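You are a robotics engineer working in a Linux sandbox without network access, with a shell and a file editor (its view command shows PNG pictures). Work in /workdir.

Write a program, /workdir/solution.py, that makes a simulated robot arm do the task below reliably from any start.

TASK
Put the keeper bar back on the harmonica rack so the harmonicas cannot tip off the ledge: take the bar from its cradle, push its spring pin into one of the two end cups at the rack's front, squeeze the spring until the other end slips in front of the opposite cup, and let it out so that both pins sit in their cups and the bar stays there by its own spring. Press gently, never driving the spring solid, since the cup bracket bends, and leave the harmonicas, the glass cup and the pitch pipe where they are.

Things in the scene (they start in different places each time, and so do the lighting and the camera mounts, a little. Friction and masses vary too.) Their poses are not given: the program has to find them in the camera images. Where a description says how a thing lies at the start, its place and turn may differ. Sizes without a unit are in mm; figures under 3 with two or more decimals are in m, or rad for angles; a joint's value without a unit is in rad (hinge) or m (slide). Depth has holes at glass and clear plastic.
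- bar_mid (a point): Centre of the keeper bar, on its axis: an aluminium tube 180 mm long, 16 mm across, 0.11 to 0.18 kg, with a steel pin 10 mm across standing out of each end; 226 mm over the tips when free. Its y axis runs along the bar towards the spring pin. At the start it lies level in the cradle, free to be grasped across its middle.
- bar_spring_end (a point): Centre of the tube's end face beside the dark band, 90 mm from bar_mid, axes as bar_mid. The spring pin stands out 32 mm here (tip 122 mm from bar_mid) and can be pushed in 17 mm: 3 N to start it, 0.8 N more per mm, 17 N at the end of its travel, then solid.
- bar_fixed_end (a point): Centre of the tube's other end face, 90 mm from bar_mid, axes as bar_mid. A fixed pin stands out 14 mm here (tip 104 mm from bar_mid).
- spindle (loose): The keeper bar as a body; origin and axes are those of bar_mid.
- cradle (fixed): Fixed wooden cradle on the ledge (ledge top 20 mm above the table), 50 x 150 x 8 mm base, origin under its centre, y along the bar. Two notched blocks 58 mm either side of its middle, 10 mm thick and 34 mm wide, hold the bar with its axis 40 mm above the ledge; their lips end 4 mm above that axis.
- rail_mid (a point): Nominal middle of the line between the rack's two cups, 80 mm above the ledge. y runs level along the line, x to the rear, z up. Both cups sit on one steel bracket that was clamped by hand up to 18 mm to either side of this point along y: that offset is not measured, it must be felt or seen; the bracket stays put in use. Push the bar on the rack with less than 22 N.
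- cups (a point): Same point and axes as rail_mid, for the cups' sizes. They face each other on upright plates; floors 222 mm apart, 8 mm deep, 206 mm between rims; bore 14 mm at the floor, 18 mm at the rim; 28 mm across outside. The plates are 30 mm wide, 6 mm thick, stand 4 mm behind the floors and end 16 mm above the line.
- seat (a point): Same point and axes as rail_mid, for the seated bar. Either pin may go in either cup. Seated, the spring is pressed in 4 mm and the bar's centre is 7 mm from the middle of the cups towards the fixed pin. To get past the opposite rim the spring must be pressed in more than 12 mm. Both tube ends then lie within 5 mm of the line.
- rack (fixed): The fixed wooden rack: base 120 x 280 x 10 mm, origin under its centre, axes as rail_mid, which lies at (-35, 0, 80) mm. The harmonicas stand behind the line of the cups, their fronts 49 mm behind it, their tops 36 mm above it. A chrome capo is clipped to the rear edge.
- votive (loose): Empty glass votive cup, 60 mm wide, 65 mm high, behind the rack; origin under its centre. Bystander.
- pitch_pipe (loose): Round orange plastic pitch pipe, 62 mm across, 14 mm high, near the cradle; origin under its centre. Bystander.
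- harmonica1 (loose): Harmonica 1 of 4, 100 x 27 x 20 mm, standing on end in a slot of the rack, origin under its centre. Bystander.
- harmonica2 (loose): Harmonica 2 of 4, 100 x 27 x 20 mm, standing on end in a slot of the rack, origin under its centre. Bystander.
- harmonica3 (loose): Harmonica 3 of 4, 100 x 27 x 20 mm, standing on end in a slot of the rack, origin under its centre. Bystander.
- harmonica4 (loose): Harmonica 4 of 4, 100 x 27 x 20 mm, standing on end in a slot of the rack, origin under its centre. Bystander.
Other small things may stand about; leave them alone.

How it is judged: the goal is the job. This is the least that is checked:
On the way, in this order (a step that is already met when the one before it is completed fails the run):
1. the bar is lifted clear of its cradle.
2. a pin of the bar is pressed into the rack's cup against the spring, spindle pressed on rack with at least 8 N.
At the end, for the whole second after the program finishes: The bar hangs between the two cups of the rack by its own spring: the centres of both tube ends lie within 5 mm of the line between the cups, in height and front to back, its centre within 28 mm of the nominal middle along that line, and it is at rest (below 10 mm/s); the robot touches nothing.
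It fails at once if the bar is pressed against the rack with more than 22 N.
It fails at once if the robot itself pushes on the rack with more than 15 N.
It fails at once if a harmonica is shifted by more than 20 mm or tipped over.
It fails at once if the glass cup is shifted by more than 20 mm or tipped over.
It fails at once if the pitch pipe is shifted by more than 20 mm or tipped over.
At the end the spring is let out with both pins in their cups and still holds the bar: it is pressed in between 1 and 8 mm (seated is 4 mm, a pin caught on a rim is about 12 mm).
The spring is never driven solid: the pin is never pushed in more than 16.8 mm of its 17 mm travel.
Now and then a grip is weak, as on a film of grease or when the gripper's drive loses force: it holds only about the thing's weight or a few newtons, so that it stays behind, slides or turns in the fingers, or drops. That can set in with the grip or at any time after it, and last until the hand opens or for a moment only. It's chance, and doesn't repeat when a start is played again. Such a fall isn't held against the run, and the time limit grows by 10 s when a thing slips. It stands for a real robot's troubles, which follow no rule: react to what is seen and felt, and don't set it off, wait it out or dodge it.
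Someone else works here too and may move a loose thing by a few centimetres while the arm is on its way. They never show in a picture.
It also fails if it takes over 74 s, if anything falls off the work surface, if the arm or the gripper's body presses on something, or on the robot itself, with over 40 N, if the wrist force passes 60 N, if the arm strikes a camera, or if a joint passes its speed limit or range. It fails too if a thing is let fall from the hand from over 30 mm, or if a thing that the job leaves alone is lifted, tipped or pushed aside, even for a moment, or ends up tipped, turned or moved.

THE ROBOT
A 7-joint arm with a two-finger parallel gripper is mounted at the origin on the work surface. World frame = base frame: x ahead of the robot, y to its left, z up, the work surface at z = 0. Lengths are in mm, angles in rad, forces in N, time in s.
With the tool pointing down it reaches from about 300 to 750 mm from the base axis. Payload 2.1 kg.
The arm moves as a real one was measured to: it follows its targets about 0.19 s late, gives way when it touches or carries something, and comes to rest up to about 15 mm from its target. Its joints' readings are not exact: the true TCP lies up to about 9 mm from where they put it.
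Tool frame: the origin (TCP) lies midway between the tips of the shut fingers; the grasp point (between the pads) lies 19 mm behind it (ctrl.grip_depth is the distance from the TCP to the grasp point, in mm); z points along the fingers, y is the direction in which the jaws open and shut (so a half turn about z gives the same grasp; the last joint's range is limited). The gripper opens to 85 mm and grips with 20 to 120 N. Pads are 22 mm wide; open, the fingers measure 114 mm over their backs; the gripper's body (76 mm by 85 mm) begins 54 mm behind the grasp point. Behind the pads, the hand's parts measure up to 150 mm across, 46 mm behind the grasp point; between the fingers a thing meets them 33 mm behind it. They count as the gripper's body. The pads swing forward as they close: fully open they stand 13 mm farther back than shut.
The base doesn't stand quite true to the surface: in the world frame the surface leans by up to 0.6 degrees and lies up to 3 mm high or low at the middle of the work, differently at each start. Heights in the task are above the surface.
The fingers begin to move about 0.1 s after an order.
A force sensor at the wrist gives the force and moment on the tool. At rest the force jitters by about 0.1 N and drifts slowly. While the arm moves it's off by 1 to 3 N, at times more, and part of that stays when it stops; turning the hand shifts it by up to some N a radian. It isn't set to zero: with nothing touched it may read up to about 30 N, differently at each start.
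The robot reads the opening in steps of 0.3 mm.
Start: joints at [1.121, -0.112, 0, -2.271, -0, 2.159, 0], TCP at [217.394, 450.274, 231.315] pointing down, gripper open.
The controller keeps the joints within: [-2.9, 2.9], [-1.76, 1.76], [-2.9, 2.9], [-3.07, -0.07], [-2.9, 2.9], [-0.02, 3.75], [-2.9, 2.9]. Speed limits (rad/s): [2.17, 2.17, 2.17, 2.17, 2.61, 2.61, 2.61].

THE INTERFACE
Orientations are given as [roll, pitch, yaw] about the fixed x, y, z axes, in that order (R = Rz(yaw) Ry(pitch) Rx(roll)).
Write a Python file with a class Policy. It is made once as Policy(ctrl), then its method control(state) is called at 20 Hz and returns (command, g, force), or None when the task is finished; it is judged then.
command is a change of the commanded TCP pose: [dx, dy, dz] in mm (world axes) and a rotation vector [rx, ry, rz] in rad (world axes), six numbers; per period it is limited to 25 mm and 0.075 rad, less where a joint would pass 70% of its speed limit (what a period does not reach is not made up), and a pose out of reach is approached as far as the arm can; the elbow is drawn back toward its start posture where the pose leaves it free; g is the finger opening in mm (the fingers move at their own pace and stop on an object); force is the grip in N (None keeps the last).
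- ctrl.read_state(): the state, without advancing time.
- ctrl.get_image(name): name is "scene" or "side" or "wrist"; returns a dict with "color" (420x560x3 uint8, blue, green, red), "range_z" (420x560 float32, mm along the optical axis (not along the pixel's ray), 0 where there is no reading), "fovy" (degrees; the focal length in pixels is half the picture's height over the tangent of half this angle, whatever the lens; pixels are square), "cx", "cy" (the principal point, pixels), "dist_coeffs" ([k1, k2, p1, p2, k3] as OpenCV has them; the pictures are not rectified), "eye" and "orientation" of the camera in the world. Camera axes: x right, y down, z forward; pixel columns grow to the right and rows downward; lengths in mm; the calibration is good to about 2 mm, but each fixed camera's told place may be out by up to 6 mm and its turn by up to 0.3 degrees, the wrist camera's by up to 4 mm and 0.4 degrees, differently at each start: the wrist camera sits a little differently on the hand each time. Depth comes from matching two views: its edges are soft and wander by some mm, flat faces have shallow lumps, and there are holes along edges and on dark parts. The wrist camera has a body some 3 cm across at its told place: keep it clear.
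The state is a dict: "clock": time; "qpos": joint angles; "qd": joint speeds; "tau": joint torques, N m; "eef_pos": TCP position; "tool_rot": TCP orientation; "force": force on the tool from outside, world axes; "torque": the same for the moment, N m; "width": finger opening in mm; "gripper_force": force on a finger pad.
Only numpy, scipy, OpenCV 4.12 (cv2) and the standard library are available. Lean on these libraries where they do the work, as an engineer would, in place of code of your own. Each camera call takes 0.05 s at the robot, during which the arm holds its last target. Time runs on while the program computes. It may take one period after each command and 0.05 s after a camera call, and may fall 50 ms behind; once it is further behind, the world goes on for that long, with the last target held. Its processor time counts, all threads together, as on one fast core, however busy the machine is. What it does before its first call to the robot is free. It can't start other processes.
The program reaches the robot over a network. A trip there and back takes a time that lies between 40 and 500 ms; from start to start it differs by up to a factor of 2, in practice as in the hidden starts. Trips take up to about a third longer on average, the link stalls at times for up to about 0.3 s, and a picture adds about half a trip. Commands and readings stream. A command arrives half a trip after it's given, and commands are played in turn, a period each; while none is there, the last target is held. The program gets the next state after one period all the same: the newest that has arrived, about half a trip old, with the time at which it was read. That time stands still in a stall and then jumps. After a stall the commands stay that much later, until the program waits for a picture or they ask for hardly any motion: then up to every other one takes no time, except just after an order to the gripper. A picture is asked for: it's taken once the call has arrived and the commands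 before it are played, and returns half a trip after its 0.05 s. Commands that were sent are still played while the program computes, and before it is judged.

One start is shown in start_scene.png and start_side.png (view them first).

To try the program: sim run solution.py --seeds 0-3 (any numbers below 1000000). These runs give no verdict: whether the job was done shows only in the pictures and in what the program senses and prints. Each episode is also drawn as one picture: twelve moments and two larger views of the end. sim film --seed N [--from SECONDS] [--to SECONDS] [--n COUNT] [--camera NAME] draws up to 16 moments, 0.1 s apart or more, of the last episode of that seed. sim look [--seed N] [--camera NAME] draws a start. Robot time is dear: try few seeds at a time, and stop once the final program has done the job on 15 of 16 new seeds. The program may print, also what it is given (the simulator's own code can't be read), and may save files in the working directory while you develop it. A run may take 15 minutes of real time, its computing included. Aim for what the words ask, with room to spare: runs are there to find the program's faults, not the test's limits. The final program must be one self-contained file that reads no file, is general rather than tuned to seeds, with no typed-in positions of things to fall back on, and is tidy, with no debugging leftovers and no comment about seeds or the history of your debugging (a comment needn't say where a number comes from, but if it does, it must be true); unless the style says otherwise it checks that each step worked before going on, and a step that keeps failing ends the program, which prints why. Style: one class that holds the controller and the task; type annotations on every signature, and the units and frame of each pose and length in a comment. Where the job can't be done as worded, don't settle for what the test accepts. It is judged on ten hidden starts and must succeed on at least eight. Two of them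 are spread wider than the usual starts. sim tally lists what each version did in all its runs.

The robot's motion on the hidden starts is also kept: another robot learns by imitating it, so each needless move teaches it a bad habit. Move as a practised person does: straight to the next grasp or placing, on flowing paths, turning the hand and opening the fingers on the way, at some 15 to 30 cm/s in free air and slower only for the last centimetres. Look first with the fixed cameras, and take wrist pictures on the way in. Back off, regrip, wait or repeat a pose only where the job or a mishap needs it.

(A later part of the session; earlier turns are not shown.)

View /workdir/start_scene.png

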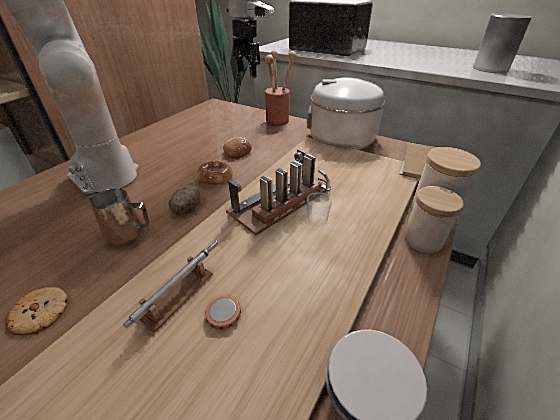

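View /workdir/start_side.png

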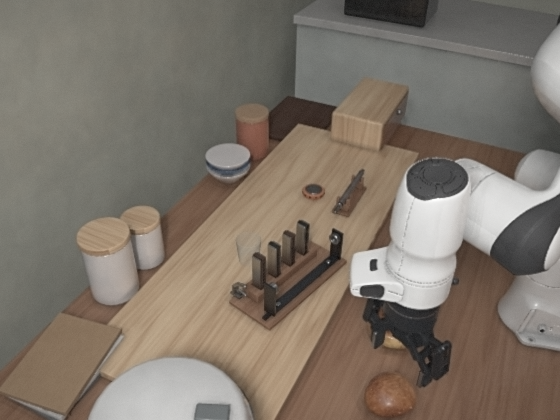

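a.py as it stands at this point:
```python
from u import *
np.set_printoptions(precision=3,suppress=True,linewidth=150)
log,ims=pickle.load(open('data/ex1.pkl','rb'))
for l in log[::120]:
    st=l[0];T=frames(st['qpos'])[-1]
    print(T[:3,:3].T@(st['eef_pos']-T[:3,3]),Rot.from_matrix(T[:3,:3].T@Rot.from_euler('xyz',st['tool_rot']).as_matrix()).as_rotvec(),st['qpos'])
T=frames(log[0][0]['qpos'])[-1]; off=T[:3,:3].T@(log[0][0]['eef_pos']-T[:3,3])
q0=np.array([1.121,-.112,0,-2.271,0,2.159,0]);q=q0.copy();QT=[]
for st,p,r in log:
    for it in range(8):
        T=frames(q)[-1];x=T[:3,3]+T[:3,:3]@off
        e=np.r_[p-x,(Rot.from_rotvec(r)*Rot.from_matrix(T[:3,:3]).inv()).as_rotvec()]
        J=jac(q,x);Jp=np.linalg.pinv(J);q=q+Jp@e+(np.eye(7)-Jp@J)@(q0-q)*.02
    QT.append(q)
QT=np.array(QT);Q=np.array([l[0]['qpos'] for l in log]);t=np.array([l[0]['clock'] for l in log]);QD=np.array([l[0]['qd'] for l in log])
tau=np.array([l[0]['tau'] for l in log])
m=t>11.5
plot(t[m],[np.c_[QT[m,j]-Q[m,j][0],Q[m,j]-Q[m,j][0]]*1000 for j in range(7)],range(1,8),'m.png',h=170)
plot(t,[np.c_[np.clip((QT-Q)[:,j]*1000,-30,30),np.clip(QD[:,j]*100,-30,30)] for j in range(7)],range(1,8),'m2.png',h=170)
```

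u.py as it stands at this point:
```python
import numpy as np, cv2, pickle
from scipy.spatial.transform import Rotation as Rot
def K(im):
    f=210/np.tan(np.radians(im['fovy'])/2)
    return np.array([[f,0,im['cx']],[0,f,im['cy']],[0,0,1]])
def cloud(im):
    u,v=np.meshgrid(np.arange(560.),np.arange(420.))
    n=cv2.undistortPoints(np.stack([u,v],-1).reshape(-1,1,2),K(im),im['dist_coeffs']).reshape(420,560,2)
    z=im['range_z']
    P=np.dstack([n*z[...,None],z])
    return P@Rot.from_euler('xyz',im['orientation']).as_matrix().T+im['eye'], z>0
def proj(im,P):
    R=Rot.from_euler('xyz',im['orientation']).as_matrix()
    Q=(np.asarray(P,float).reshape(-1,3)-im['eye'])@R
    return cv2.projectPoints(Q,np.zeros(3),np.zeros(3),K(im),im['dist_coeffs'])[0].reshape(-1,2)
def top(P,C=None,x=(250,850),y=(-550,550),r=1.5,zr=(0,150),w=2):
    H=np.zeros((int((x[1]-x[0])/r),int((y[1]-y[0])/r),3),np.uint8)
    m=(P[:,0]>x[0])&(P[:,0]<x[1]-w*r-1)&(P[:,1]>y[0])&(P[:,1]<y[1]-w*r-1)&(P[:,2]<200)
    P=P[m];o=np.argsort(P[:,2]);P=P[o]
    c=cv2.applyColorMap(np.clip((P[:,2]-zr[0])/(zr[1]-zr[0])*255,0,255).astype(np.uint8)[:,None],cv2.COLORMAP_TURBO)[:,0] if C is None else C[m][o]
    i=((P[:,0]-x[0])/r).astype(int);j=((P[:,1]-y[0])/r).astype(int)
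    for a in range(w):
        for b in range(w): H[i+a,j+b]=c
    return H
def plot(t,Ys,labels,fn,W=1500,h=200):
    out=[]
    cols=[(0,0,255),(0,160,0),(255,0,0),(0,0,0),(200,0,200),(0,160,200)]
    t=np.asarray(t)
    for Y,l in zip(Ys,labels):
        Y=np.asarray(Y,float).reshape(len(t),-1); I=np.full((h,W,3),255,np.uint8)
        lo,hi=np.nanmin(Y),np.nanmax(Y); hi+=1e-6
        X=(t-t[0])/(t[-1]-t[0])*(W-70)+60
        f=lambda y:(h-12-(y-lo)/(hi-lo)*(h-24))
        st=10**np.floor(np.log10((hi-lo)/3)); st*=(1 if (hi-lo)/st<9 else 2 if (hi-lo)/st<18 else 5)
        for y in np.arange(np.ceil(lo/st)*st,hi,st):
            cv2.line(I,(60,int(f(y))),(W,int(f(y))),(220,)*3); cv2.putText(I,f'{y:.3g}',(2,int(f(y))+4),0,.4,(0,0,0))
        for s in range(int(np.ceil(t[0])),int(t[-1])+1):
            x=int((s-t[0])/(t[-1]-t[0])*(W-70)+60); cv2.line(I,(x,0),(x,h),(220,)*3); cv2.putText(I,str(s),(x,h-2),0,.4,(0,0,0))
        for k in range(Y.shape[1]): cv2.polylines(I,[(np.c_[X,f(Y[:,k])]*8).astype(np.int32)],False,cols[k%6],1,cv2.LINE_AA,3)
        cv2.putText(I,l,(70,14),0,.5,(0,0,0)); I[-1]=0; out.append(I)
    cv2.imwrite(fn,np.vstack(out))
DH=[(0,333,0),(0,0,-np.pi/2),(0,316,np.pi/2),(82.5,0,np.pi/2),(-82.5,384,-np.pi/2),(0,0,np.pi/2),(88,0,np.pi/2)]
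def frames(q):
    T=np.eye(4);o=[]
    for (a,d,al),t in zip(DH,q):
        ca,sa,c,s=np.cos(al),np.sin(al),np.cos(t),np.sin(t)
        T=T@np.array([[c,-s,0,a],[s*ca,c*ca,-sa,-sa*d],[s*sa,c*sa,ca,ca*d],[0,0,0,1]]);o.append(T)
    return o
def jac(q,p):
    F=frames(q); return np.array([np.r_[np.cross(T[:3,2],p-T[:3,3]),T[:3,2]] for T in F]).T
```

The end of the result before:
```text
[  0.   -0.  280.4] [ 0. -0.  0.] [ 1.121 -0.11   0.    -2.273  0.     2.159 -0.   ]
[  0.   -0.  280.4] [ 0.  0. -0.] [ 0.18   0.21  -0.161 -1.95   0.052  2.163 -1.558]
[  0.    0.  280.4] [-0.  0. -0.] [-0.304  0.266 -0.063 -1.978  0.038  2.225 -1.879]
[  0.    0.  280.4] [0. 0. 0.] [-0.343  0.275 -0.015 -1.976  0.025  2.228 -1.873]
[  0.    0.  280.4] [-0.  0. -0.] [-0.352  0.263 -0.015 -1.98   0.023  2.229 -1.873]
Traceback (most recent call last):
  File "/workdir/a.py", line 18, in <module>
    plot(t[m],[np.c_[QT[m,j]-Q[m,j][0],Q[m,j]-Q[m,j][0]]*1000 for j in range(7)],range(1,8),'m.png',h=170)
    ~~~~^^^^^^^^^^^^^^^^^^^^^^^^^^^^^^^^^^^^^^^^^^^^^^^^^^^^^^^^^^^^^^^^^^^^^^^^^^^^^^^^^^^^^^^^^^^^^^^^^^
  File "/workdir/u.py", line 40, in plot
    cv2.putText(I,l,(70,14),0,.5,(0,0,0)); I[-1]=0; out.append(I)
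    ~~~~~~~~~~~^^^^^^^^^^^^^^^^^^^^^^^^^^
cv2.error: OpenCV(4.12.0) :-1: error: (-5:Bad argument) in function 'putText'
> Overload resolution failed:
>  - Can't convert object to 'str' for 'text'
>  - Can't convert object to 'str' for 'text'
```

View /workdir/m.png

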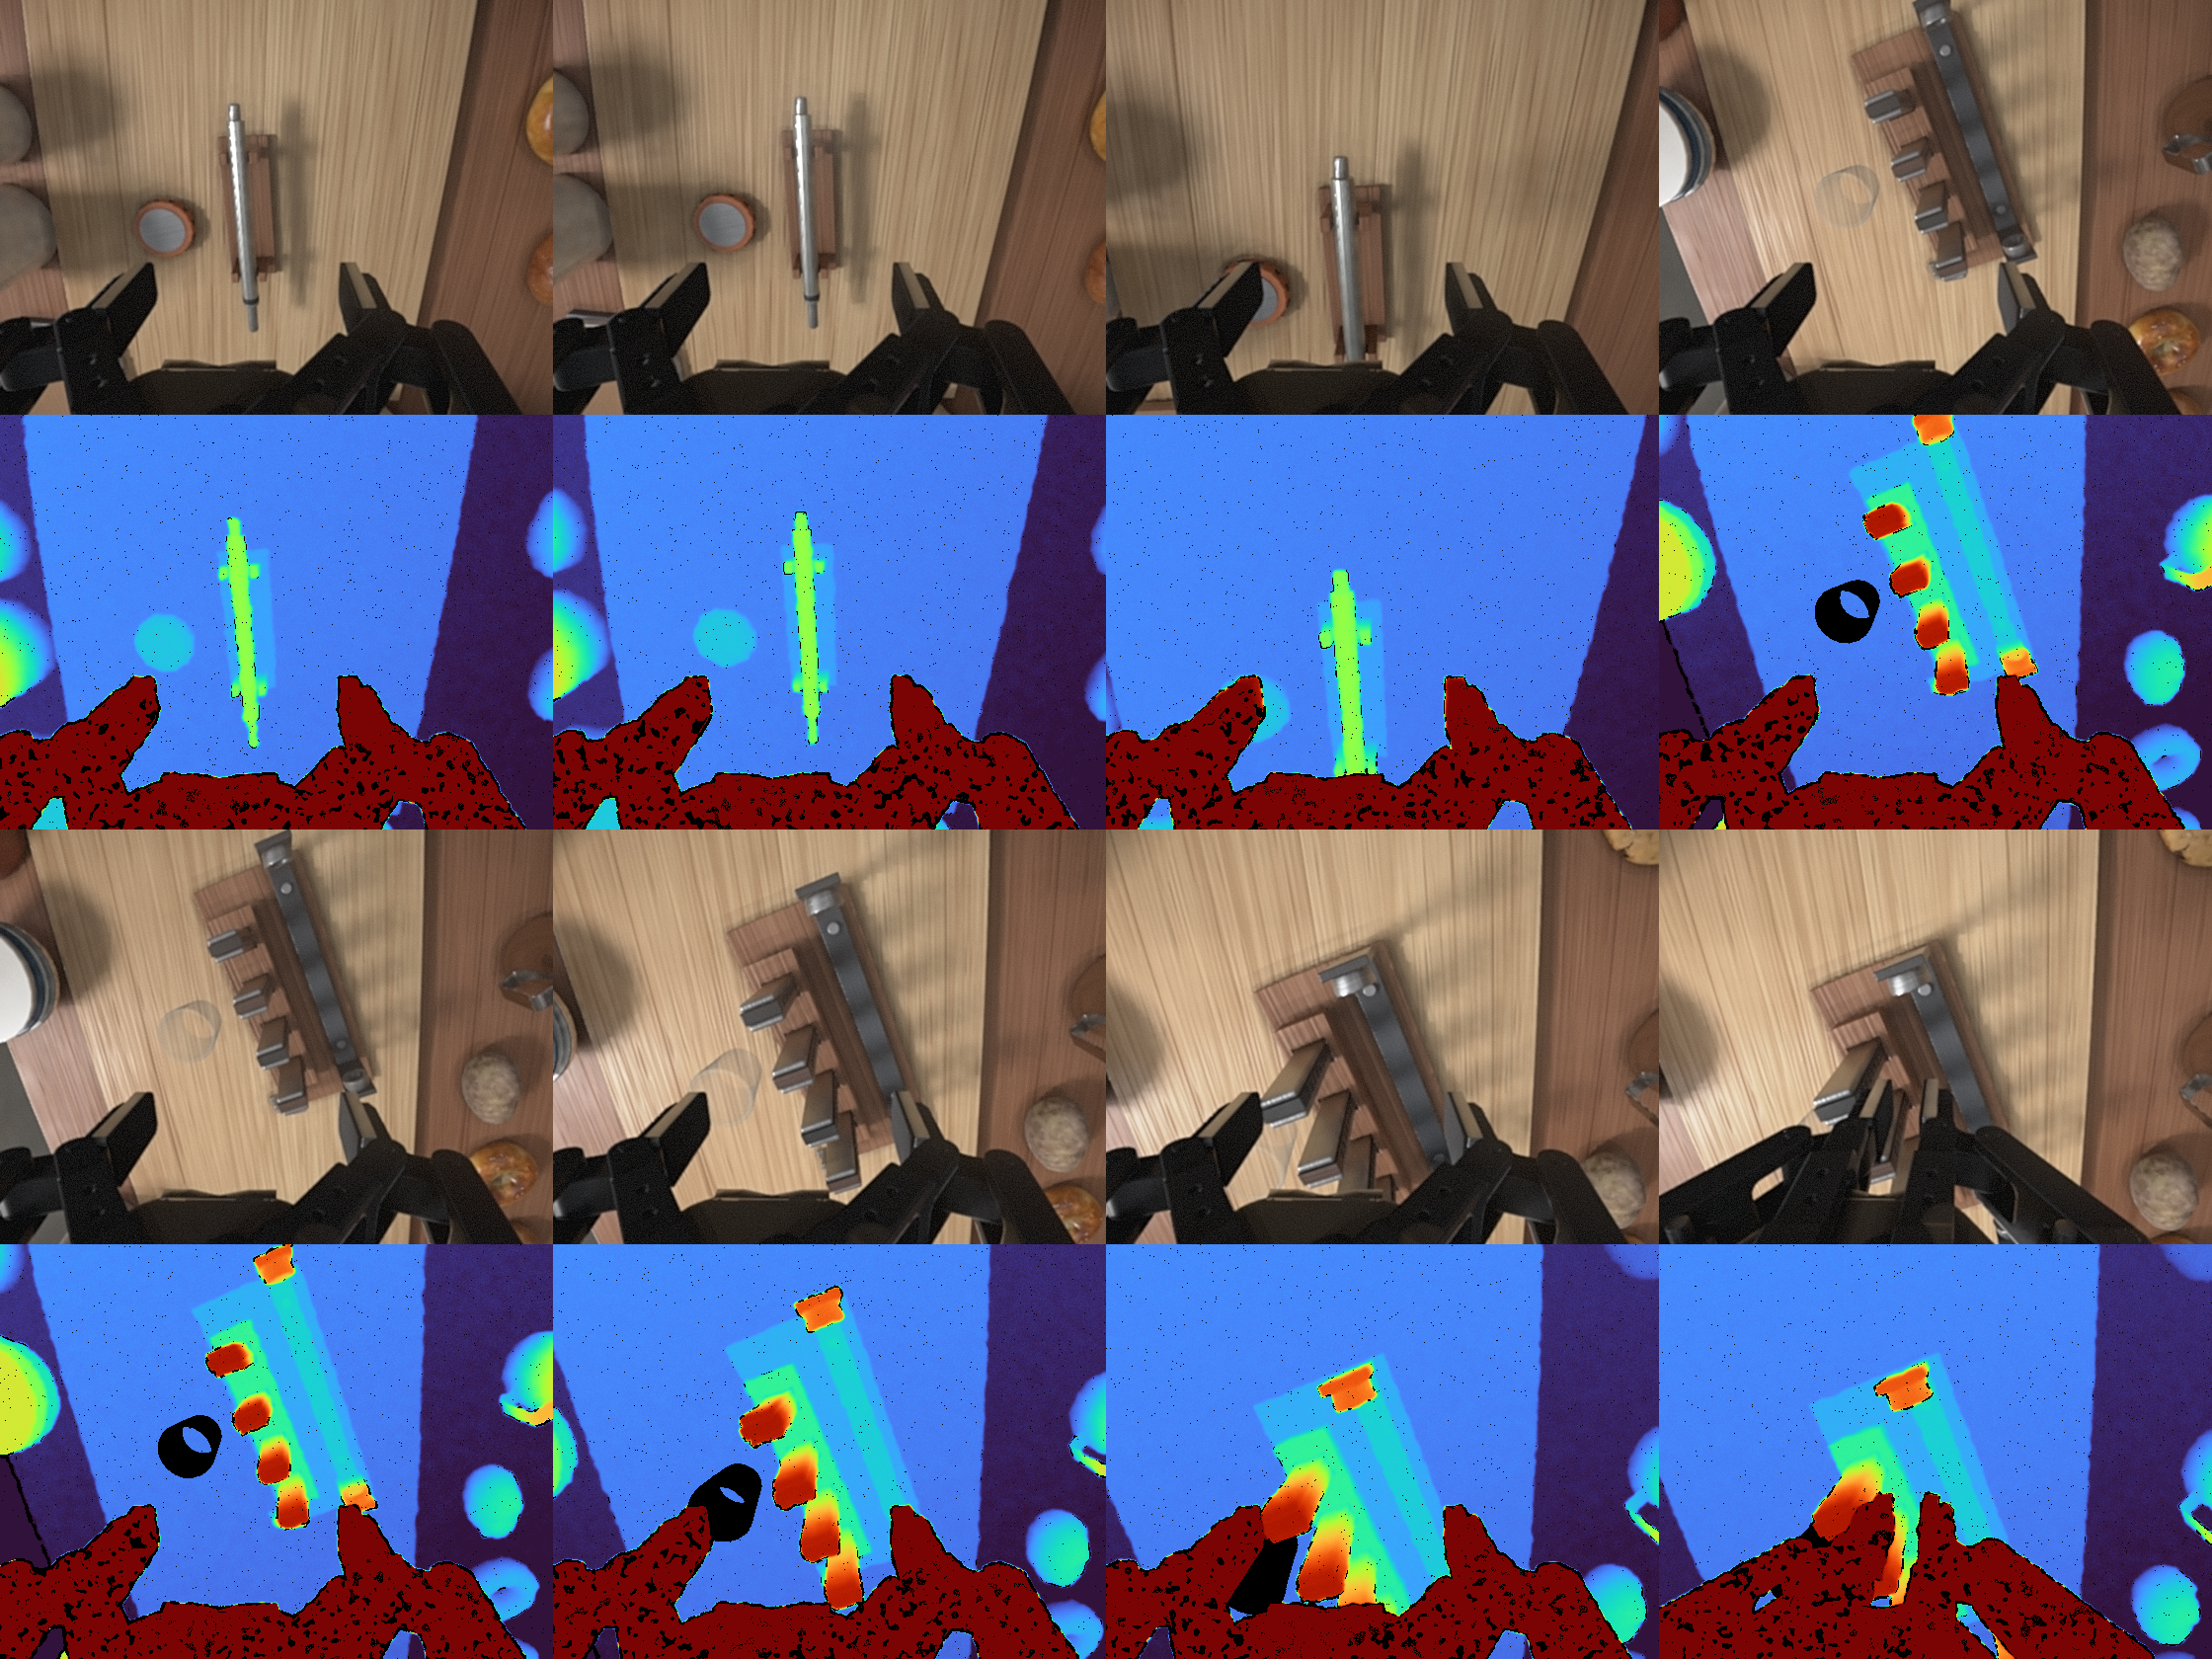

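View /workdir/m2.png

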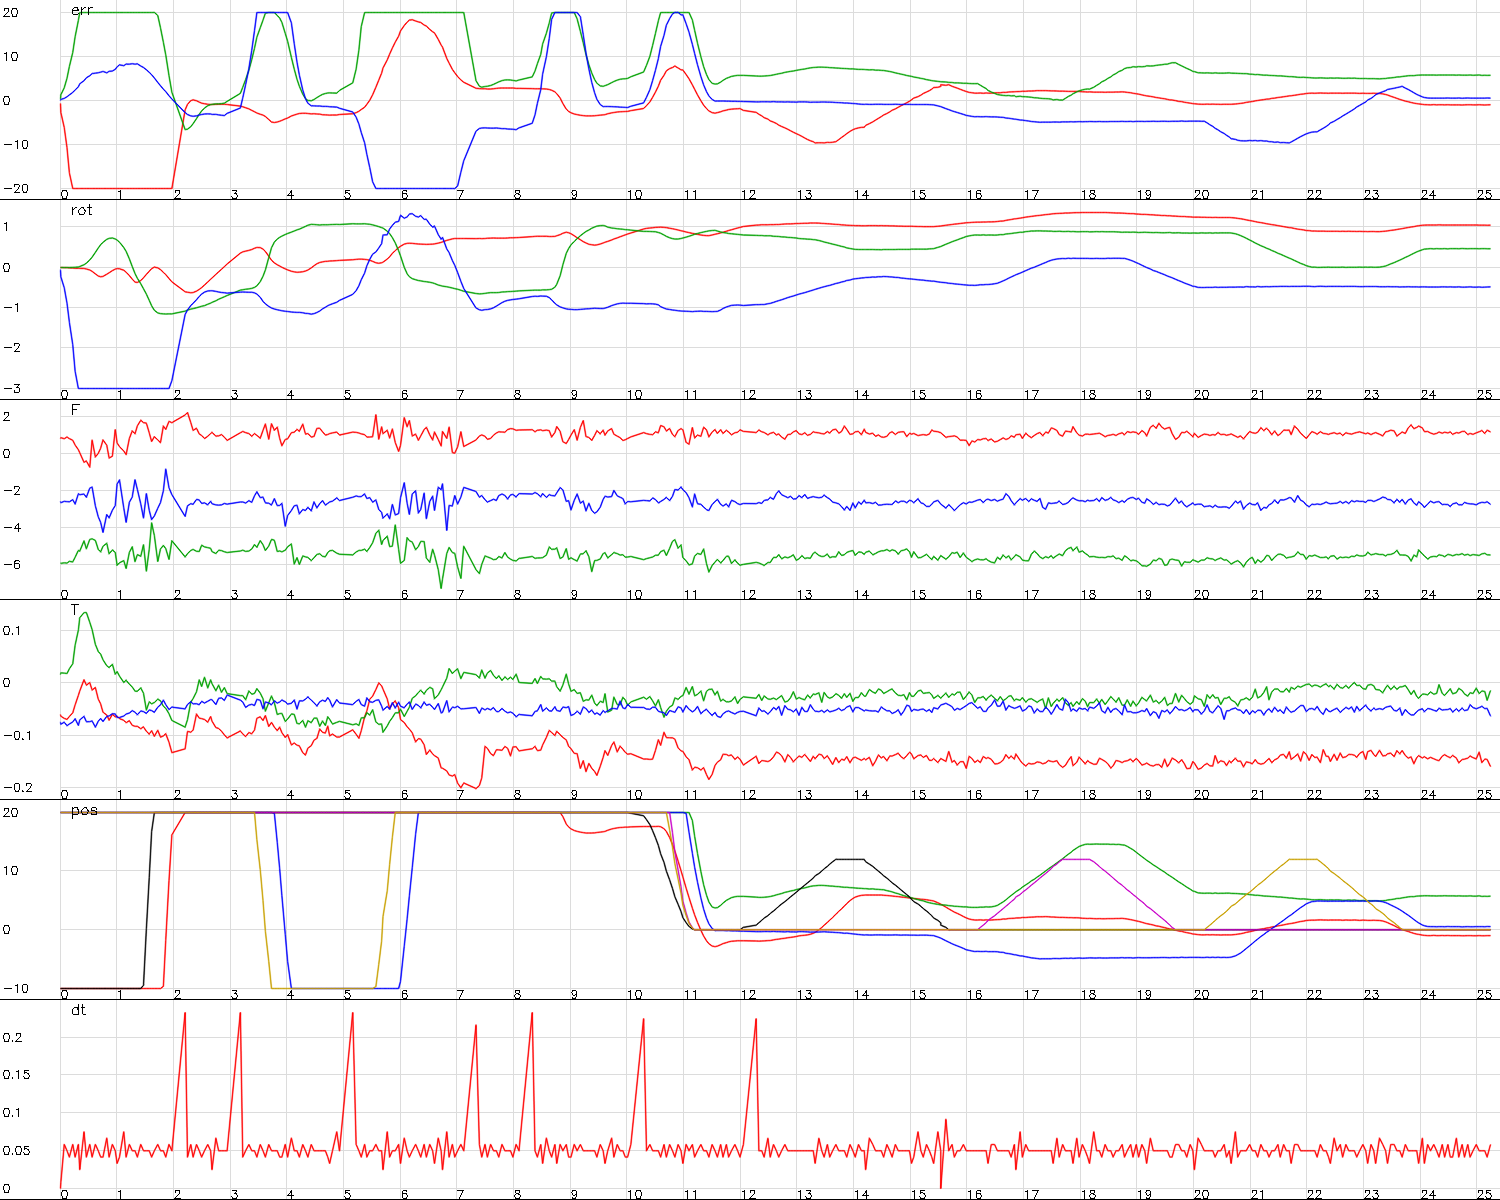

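```bash
cd /workdir; sed -i 's/cv2.putText(I,l,/cv2.putText(I,str(l),/' u.py; python3 a.py >/dev/null
```

View /workdir/m.png

View /workdir/m2.png

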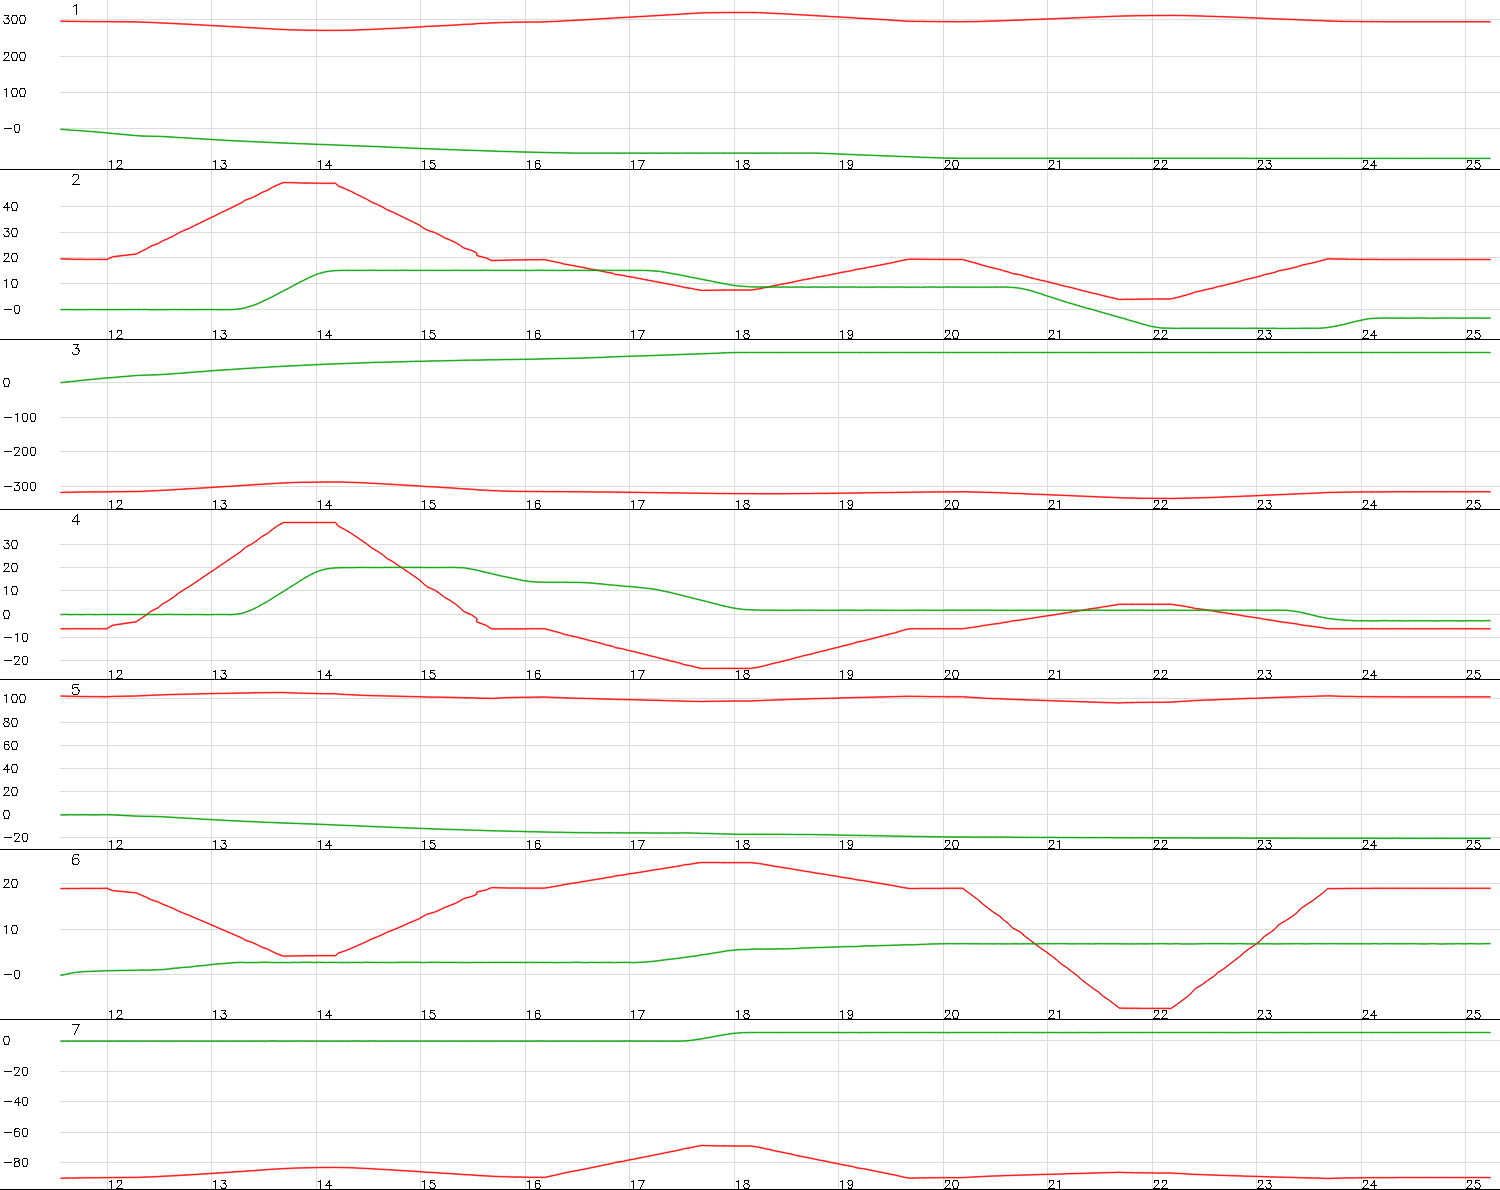

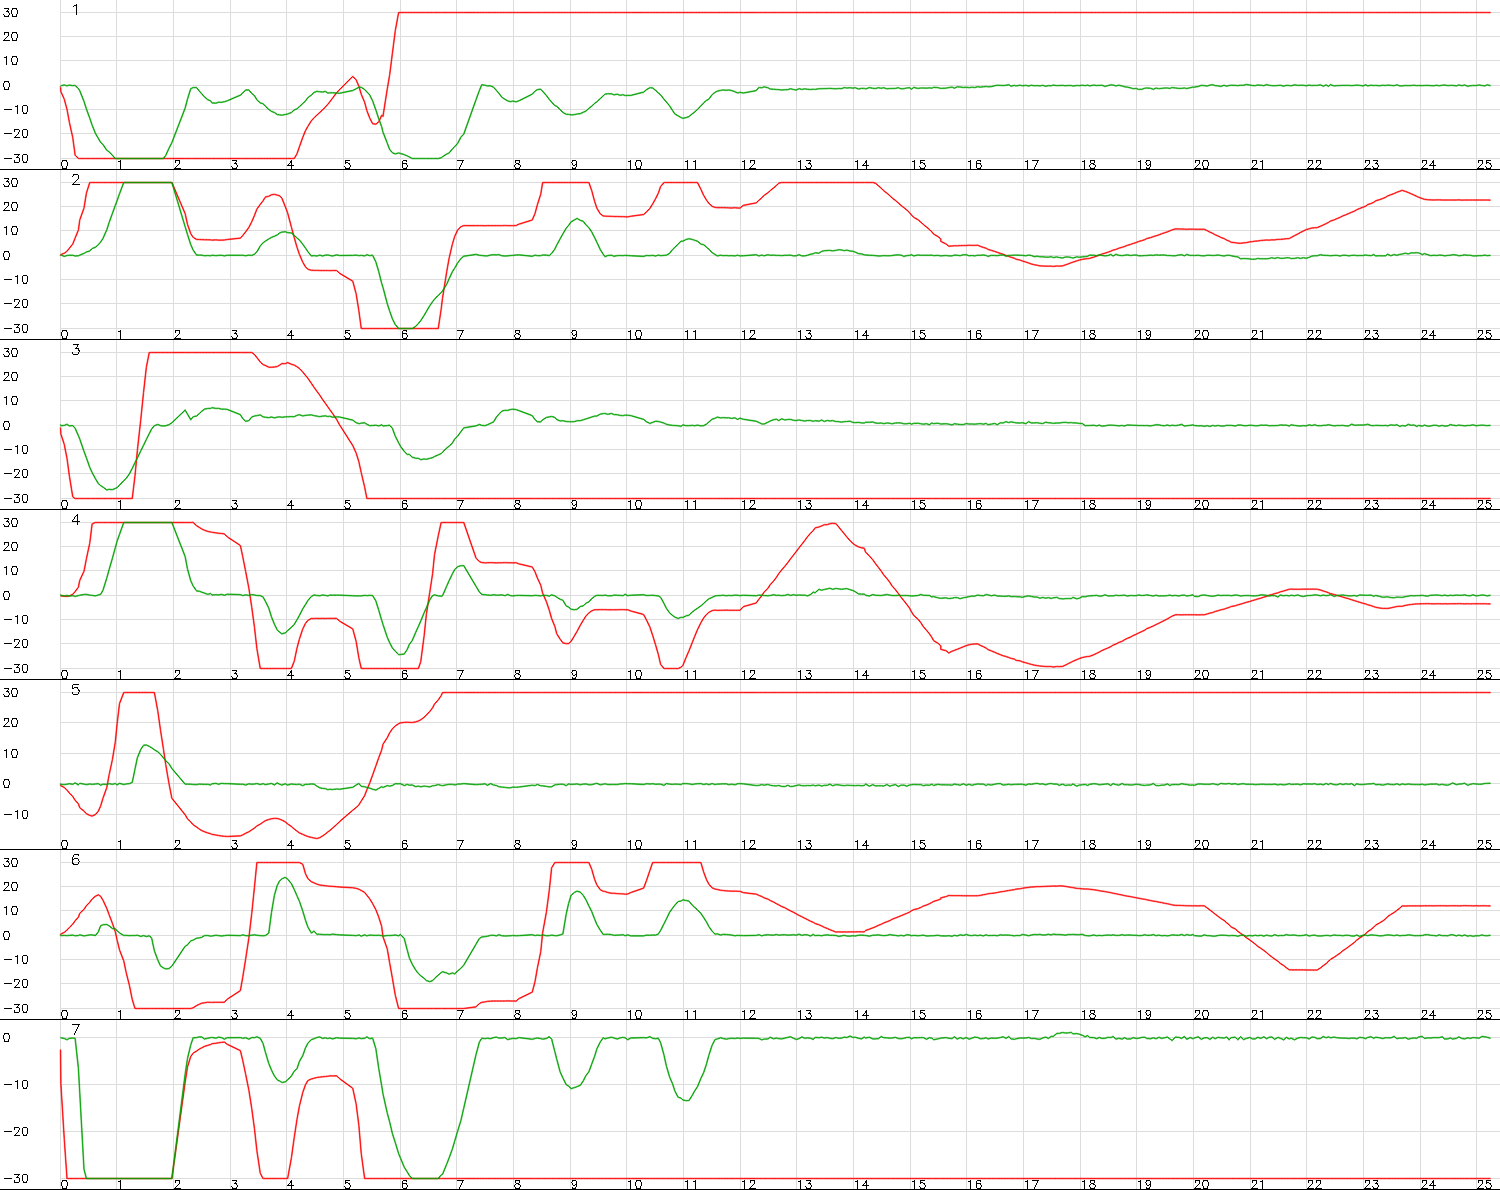

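```bash
cd /workdir; cat > b.py <<'E'
from u import *
np.set_printoptions(precision=3,suppress=True,linewidth=150)
log,ims=pickle.load(open('data/ex1.pkl','rb'))
off=np.array([0,0,280.4])
q0=np.array([1.121,-.112,0,-2.271,0,2.159,0])
Q=np.array([l[0]['qpos'] for l in log]);t=np.array([l[0]['clock'] for l in log]);QD=np.array([l[0]['qd'] for l in log]);tau=np.array([l[0]['tau'] for l in log])
def targets(g):
    q=q0.copy();QT=[]
    for st,p,r in log:
        for it in range(3):
            T=frames(q)[-1];x=T[:3,3]+T[:3,:3]@off
            e=np.r_[p-log[0][0]['eef_pos']+[217.394,450.274,231.315]-x,(Rot.from_rotvec(r)*Rot.from_euler('xyz',log[0][0]['tool_rot']).inv()*Rot.from_euler('xyz',[np.pi,0,1.121])*Rot.from_matrix(T[:3,:3]).inv()).as_rotvec()]
            J=jac(q,x);Jp=np.linalg.pinv(J);q=q+Jp@e
            if it==0: q=q+(np.eye(7)-Jp@J)@(np.eye(7)[2]*-q[2])*g
        QT.append(q)
    return np.array(QT)
def gravreg(q):
    F=frames(q);Y=np.zeros((7,28));g=np.array([0,0,9.81])
    for k in range(7):
        for j in range(k+1):
            z=F[j][:3,2];Y[j,4*k]=z@np.cross((F[k][:3,3]-F[j][:3,3])/1000,g)
            for a in range(3): Y[j,4*k+1+a]=z@np.cross(F[k][:3,a],g)
    return Y
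G=np.array([gravreg(q) for q in Q])
# command time: smooth clock
ts=np.array([np.median(t[max(0,i-0):i+1]) for i in range(len(t))])
from scipy.ndimage import uniform_filter1d
for g in(.02,.04,.06,.1):
  QT=targets(g)
  for dl in(.1,.15,.2,.25):
   for L in (107,280.4):
    E=np.array([np.interp(t-dl,t,QT[:,j]) for j in range(7)]).T-Q
    A=[]
    for i in range(len(t)):
        T=frames(Q[i])[-1];J=jac(Q[i],T[:3,3]+T[:3,2]*L);J[:3]/=1000
        A.append(np.c_[np.diag(E[i]),J[:3].T@J[:3]@E[i],J[3:].T@J[3:]@E[i],-np.diag(QD[i]),-J[:3].T@J[:3]@QD[i],-J[3:].T@J[3:]@QD[i],G[i]])
    A=np.concatenate(A);x=np.linalg.lstsq(A,tau.ravel(),rcond=1e-6)[0];r=(tau.ravel()-A@x).reshape(-1,7)
    print(g,dl,L,r.std().round(3),x[:18].round(1))
plot(t,[tau[:,j] for j in range(7)],range(1,8),'m.png',h=170)
E
python3 b.py
```

View /workdir/m.png

```text
0.02 0.1 107 0.257 [-10.6  33.3  -6.3  22.1  -0.   19.5   7.5 201.   -2.2   2.1   8.5   1.8   6.4  -5.3   2.6   1.   34.    0.8]
0.02 0.1 280.4 0.256 [ -7.4  46.   -8.2  17.4  -0.3  23.8  10.7 167.3  -8.6   2.   10.9   1.    5.6  -5.    4.    1.6  28.4  -0.4]
0.02 0.15 107 0.212 [ -9.5  31.3  -6.2  26.1  -0.9  21.2   6.9 289.2   0.1   1.8   7.3   0.6   6.8  -5.1   2.4   0.6  41.3   1.3]
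0.02 0.15 280.4 0.22 [ -5.6  51.   -8.6  19.9  -1.7  27.7  11.2 223.7  -8.4   1.8  10.5   0.1   5.9  -4.9   4.2   1.2  31.5  -0.1]
0.02 0.2 107 0.186 [ -8.3  26.4  -6.2  27.9  -2.8  21.6   5.9 390.3   2.4   1.3   5.6  -1.    6.2  -4.8   1.8   0.1  41.8   1.5]
0.02 0.2 280.4 0.21 [ -4.   54.3  -8.9  20.3  -3.6  31.1  11.1 275.8  -7.9   1.3   9.1  -0.9   5.3  -4.9   4.    0.7  28.7   0.2]
0.02 0.25 107 0.209 [ -7.5  24.   -6.3  27.7  -5.4  21.4   6.  443.5   2.1   1.2   4.4  -1.7   4.8  -4.5   0.9  -0.1  27.8   1.1]
0.02 0.25 280.4 0.237 [ -3.5  56.5  -8.9  19.3  -5.5  32.8  11.1 293.7  -7.6   1.1   7.1  -1.4   4.1  -5.1   2.9   0.3  17.4   0.4]
0.04 0.1 107 0.216 [ 40.7  38.2  20.5  24.4  24.3  20.    7.9 156.6   6.2  11.7   9.9   6.8   6.9   2.1   2.7   1.5  24.4   1.8]
0.04 0.1 280.4 0.225 [ 35.   48.5  24.8  21.   29.   23.7   9.8 129.7   2.4  10.   11.7   7.4   6.4   4.2   3.9   1.8  20.    1.2]
0.04 0.15 107 0.156 [ 37.5  36.6  26.2  27.5  30.1  22.7  10.7 247.    7.5   8.4   8.6   5.9   7.    3.2   2.8   1.7  34.3   2. ]
0.04 0.15 280.4 0.182 [ 30.2  54.   32.2  22.8  33.3  28.5  13.7 189.2   2.5   6.9  11.4   7.    6.3   5.    4.4   2.   25.6   1.5]
0.04 0.2 107 0.112 [ 32.3  31.5  34.   27.9  34.5  24.4  12.4 359.9   8.2   4.8   6.8   4.1   6.    3.7   2.3   1.3  39.    2.1]
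0.04 0.2 280.4 0.168 [ 24.8  58.2  40.1  21.8  36.1  33.   16.1 249.3   2.9   3.9  10.3   5.4   5.3   4.8   4.3   1.7  25.9   1.6]
0.04 0.25 107 0.144 [ 29.2  28.8  38.2  26.3  33.4  25.1  12.6 428.9   8.6   2.3   5.5   1.6   4.4   2.1   1.4   0.7  28.4   1.7]
0.04 0.25 280.4 0.198 [ 23.1  61.4  43.2  19.5  35.8  35.9  15.8 274.    4.2   1.9   8.3   2.7   3.8   2.8   3.3   0.9  17.    1.5]
0.06 0.1 107 0.239 [ 17.6  34.6  12.3  23.6   9.1  18.5   5.  178.2   5.7   9.3   9.1   6.6   6.9  -1.4   2.4   0.4  27.    2.6]
0.06 0.1 280.4 0.239 [ 14.5  45.6  15.   19.   12.   22.8   5.5 156.2   2.8   7.5  11.    6.1   6.1   0.2   3.8   0.5  24.3   2. ]
0.06 0.15 107 0.183 [ 16.3  32.4  13.4  27.1   9.6  20.6   8.3 271.1   8.1   7.2   7.8   5.    7.1  -1.2   2.4   0.9  36.3   2.9]
0.06 0.15 280.4 0.195 [ 12.6  50.8  17.1  21.   12.   27.3   8.6 219.5   4.6   5.6  10.7   4.7   6.3   0.1   4.3   0.8  29.2   2.3]
0.06 0.2 107 0.14 [ 14.4  26.8  15.   27.9  10.9  21.7  11.9 385.3  10.2   4.9   6.    2.8   6.4  -0.7   1.9   1.   39.8   2.9]
0.06 0.2 280.4 0.177 [ 10.8  55.   19.1  20.6  12.6  31.5  11.8 279.7   6.3   3.7   9.7   2.8   5.5  -0.1   4.2   0.9  27.8   2.2]
0.06 0.25 107 0.161 [ 13.3  23.9  15.7  26.8  12.5  22.1  13.5 455.4  11.1   3.3   5.    0.8   4.8  -0.3   1.1   0.7  28.    2.3]
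0.06 0.25 280.4 0.204 [ 10.3  58.5  19.4  18.9  13.2  34.1  13.1 302.4   7.8   2.5   8.    0.9   4.2  -0.7   3.2   0.6  17.1   1.9]
0.1 0.1 107 0.258 [ 11.4  33.4   8.5  23.1   2.6  18.4   1.4 183.9   4.8   8.5   8.7   5.6   6.9  -4.2   2.3  -0.6  28.1   2.7]
0.1 0.1 280.4 0.254 [  9.4  44.6  10.5  18.2   4.2  22.7   1.1 164.5   2.9   6.8  10.7   4.6   6.1  -3.3   3.7  -0.7  26.    2.1]
0.1 0.15 107 0.206 [ 10.6  31.    9.2  26.7   2.4  20.3   3.1 276.4   7.5   6.8   7.4   4.2   7.2  -4.2   2.3  -0.3  37.1   3.1]
0.1 0.15 280.4 0.21 [  8.3  49.6  12.   20.5   3.8  27.1   2.2 227.5   4.9   5.3  10.4   3.3   6.4  -3.4   4.2  -0.5  30.4   2.4]
0.1 0.2 107 0.166 [  9.5  24.9  10.2  27.8   3.2  21.2   5.7 390.7  10.1   4.8   5.7   2.1   6.6  -3.5   1.8  -0.   40.2   3.2]
0.1 0.2 280.4 0.191 [  7.3  53.7  13.3  20.4   4.2  31.    4.  286.7   7.1   3.7   9.4   1.6   5.7  -3.4   4.1  -0.3  28.5   2.5]
0.1 0.25 107 0.18 [  8.8  21.5  10.6  26.8   5.1  21.4   7.3 463.1  11.5   3.4   4.6   0.3   5.1  -2.5   1.   -0.1  28.3   2.7]
0.1 0.25 280.4 0.214 [  7.1  57.1  13.5  19.    5.2  33.4   5.3 310.1   8.8   2.7   7.8   0.1   4.5  -3.4   3.1  -0.2  17.5   2.1]
```

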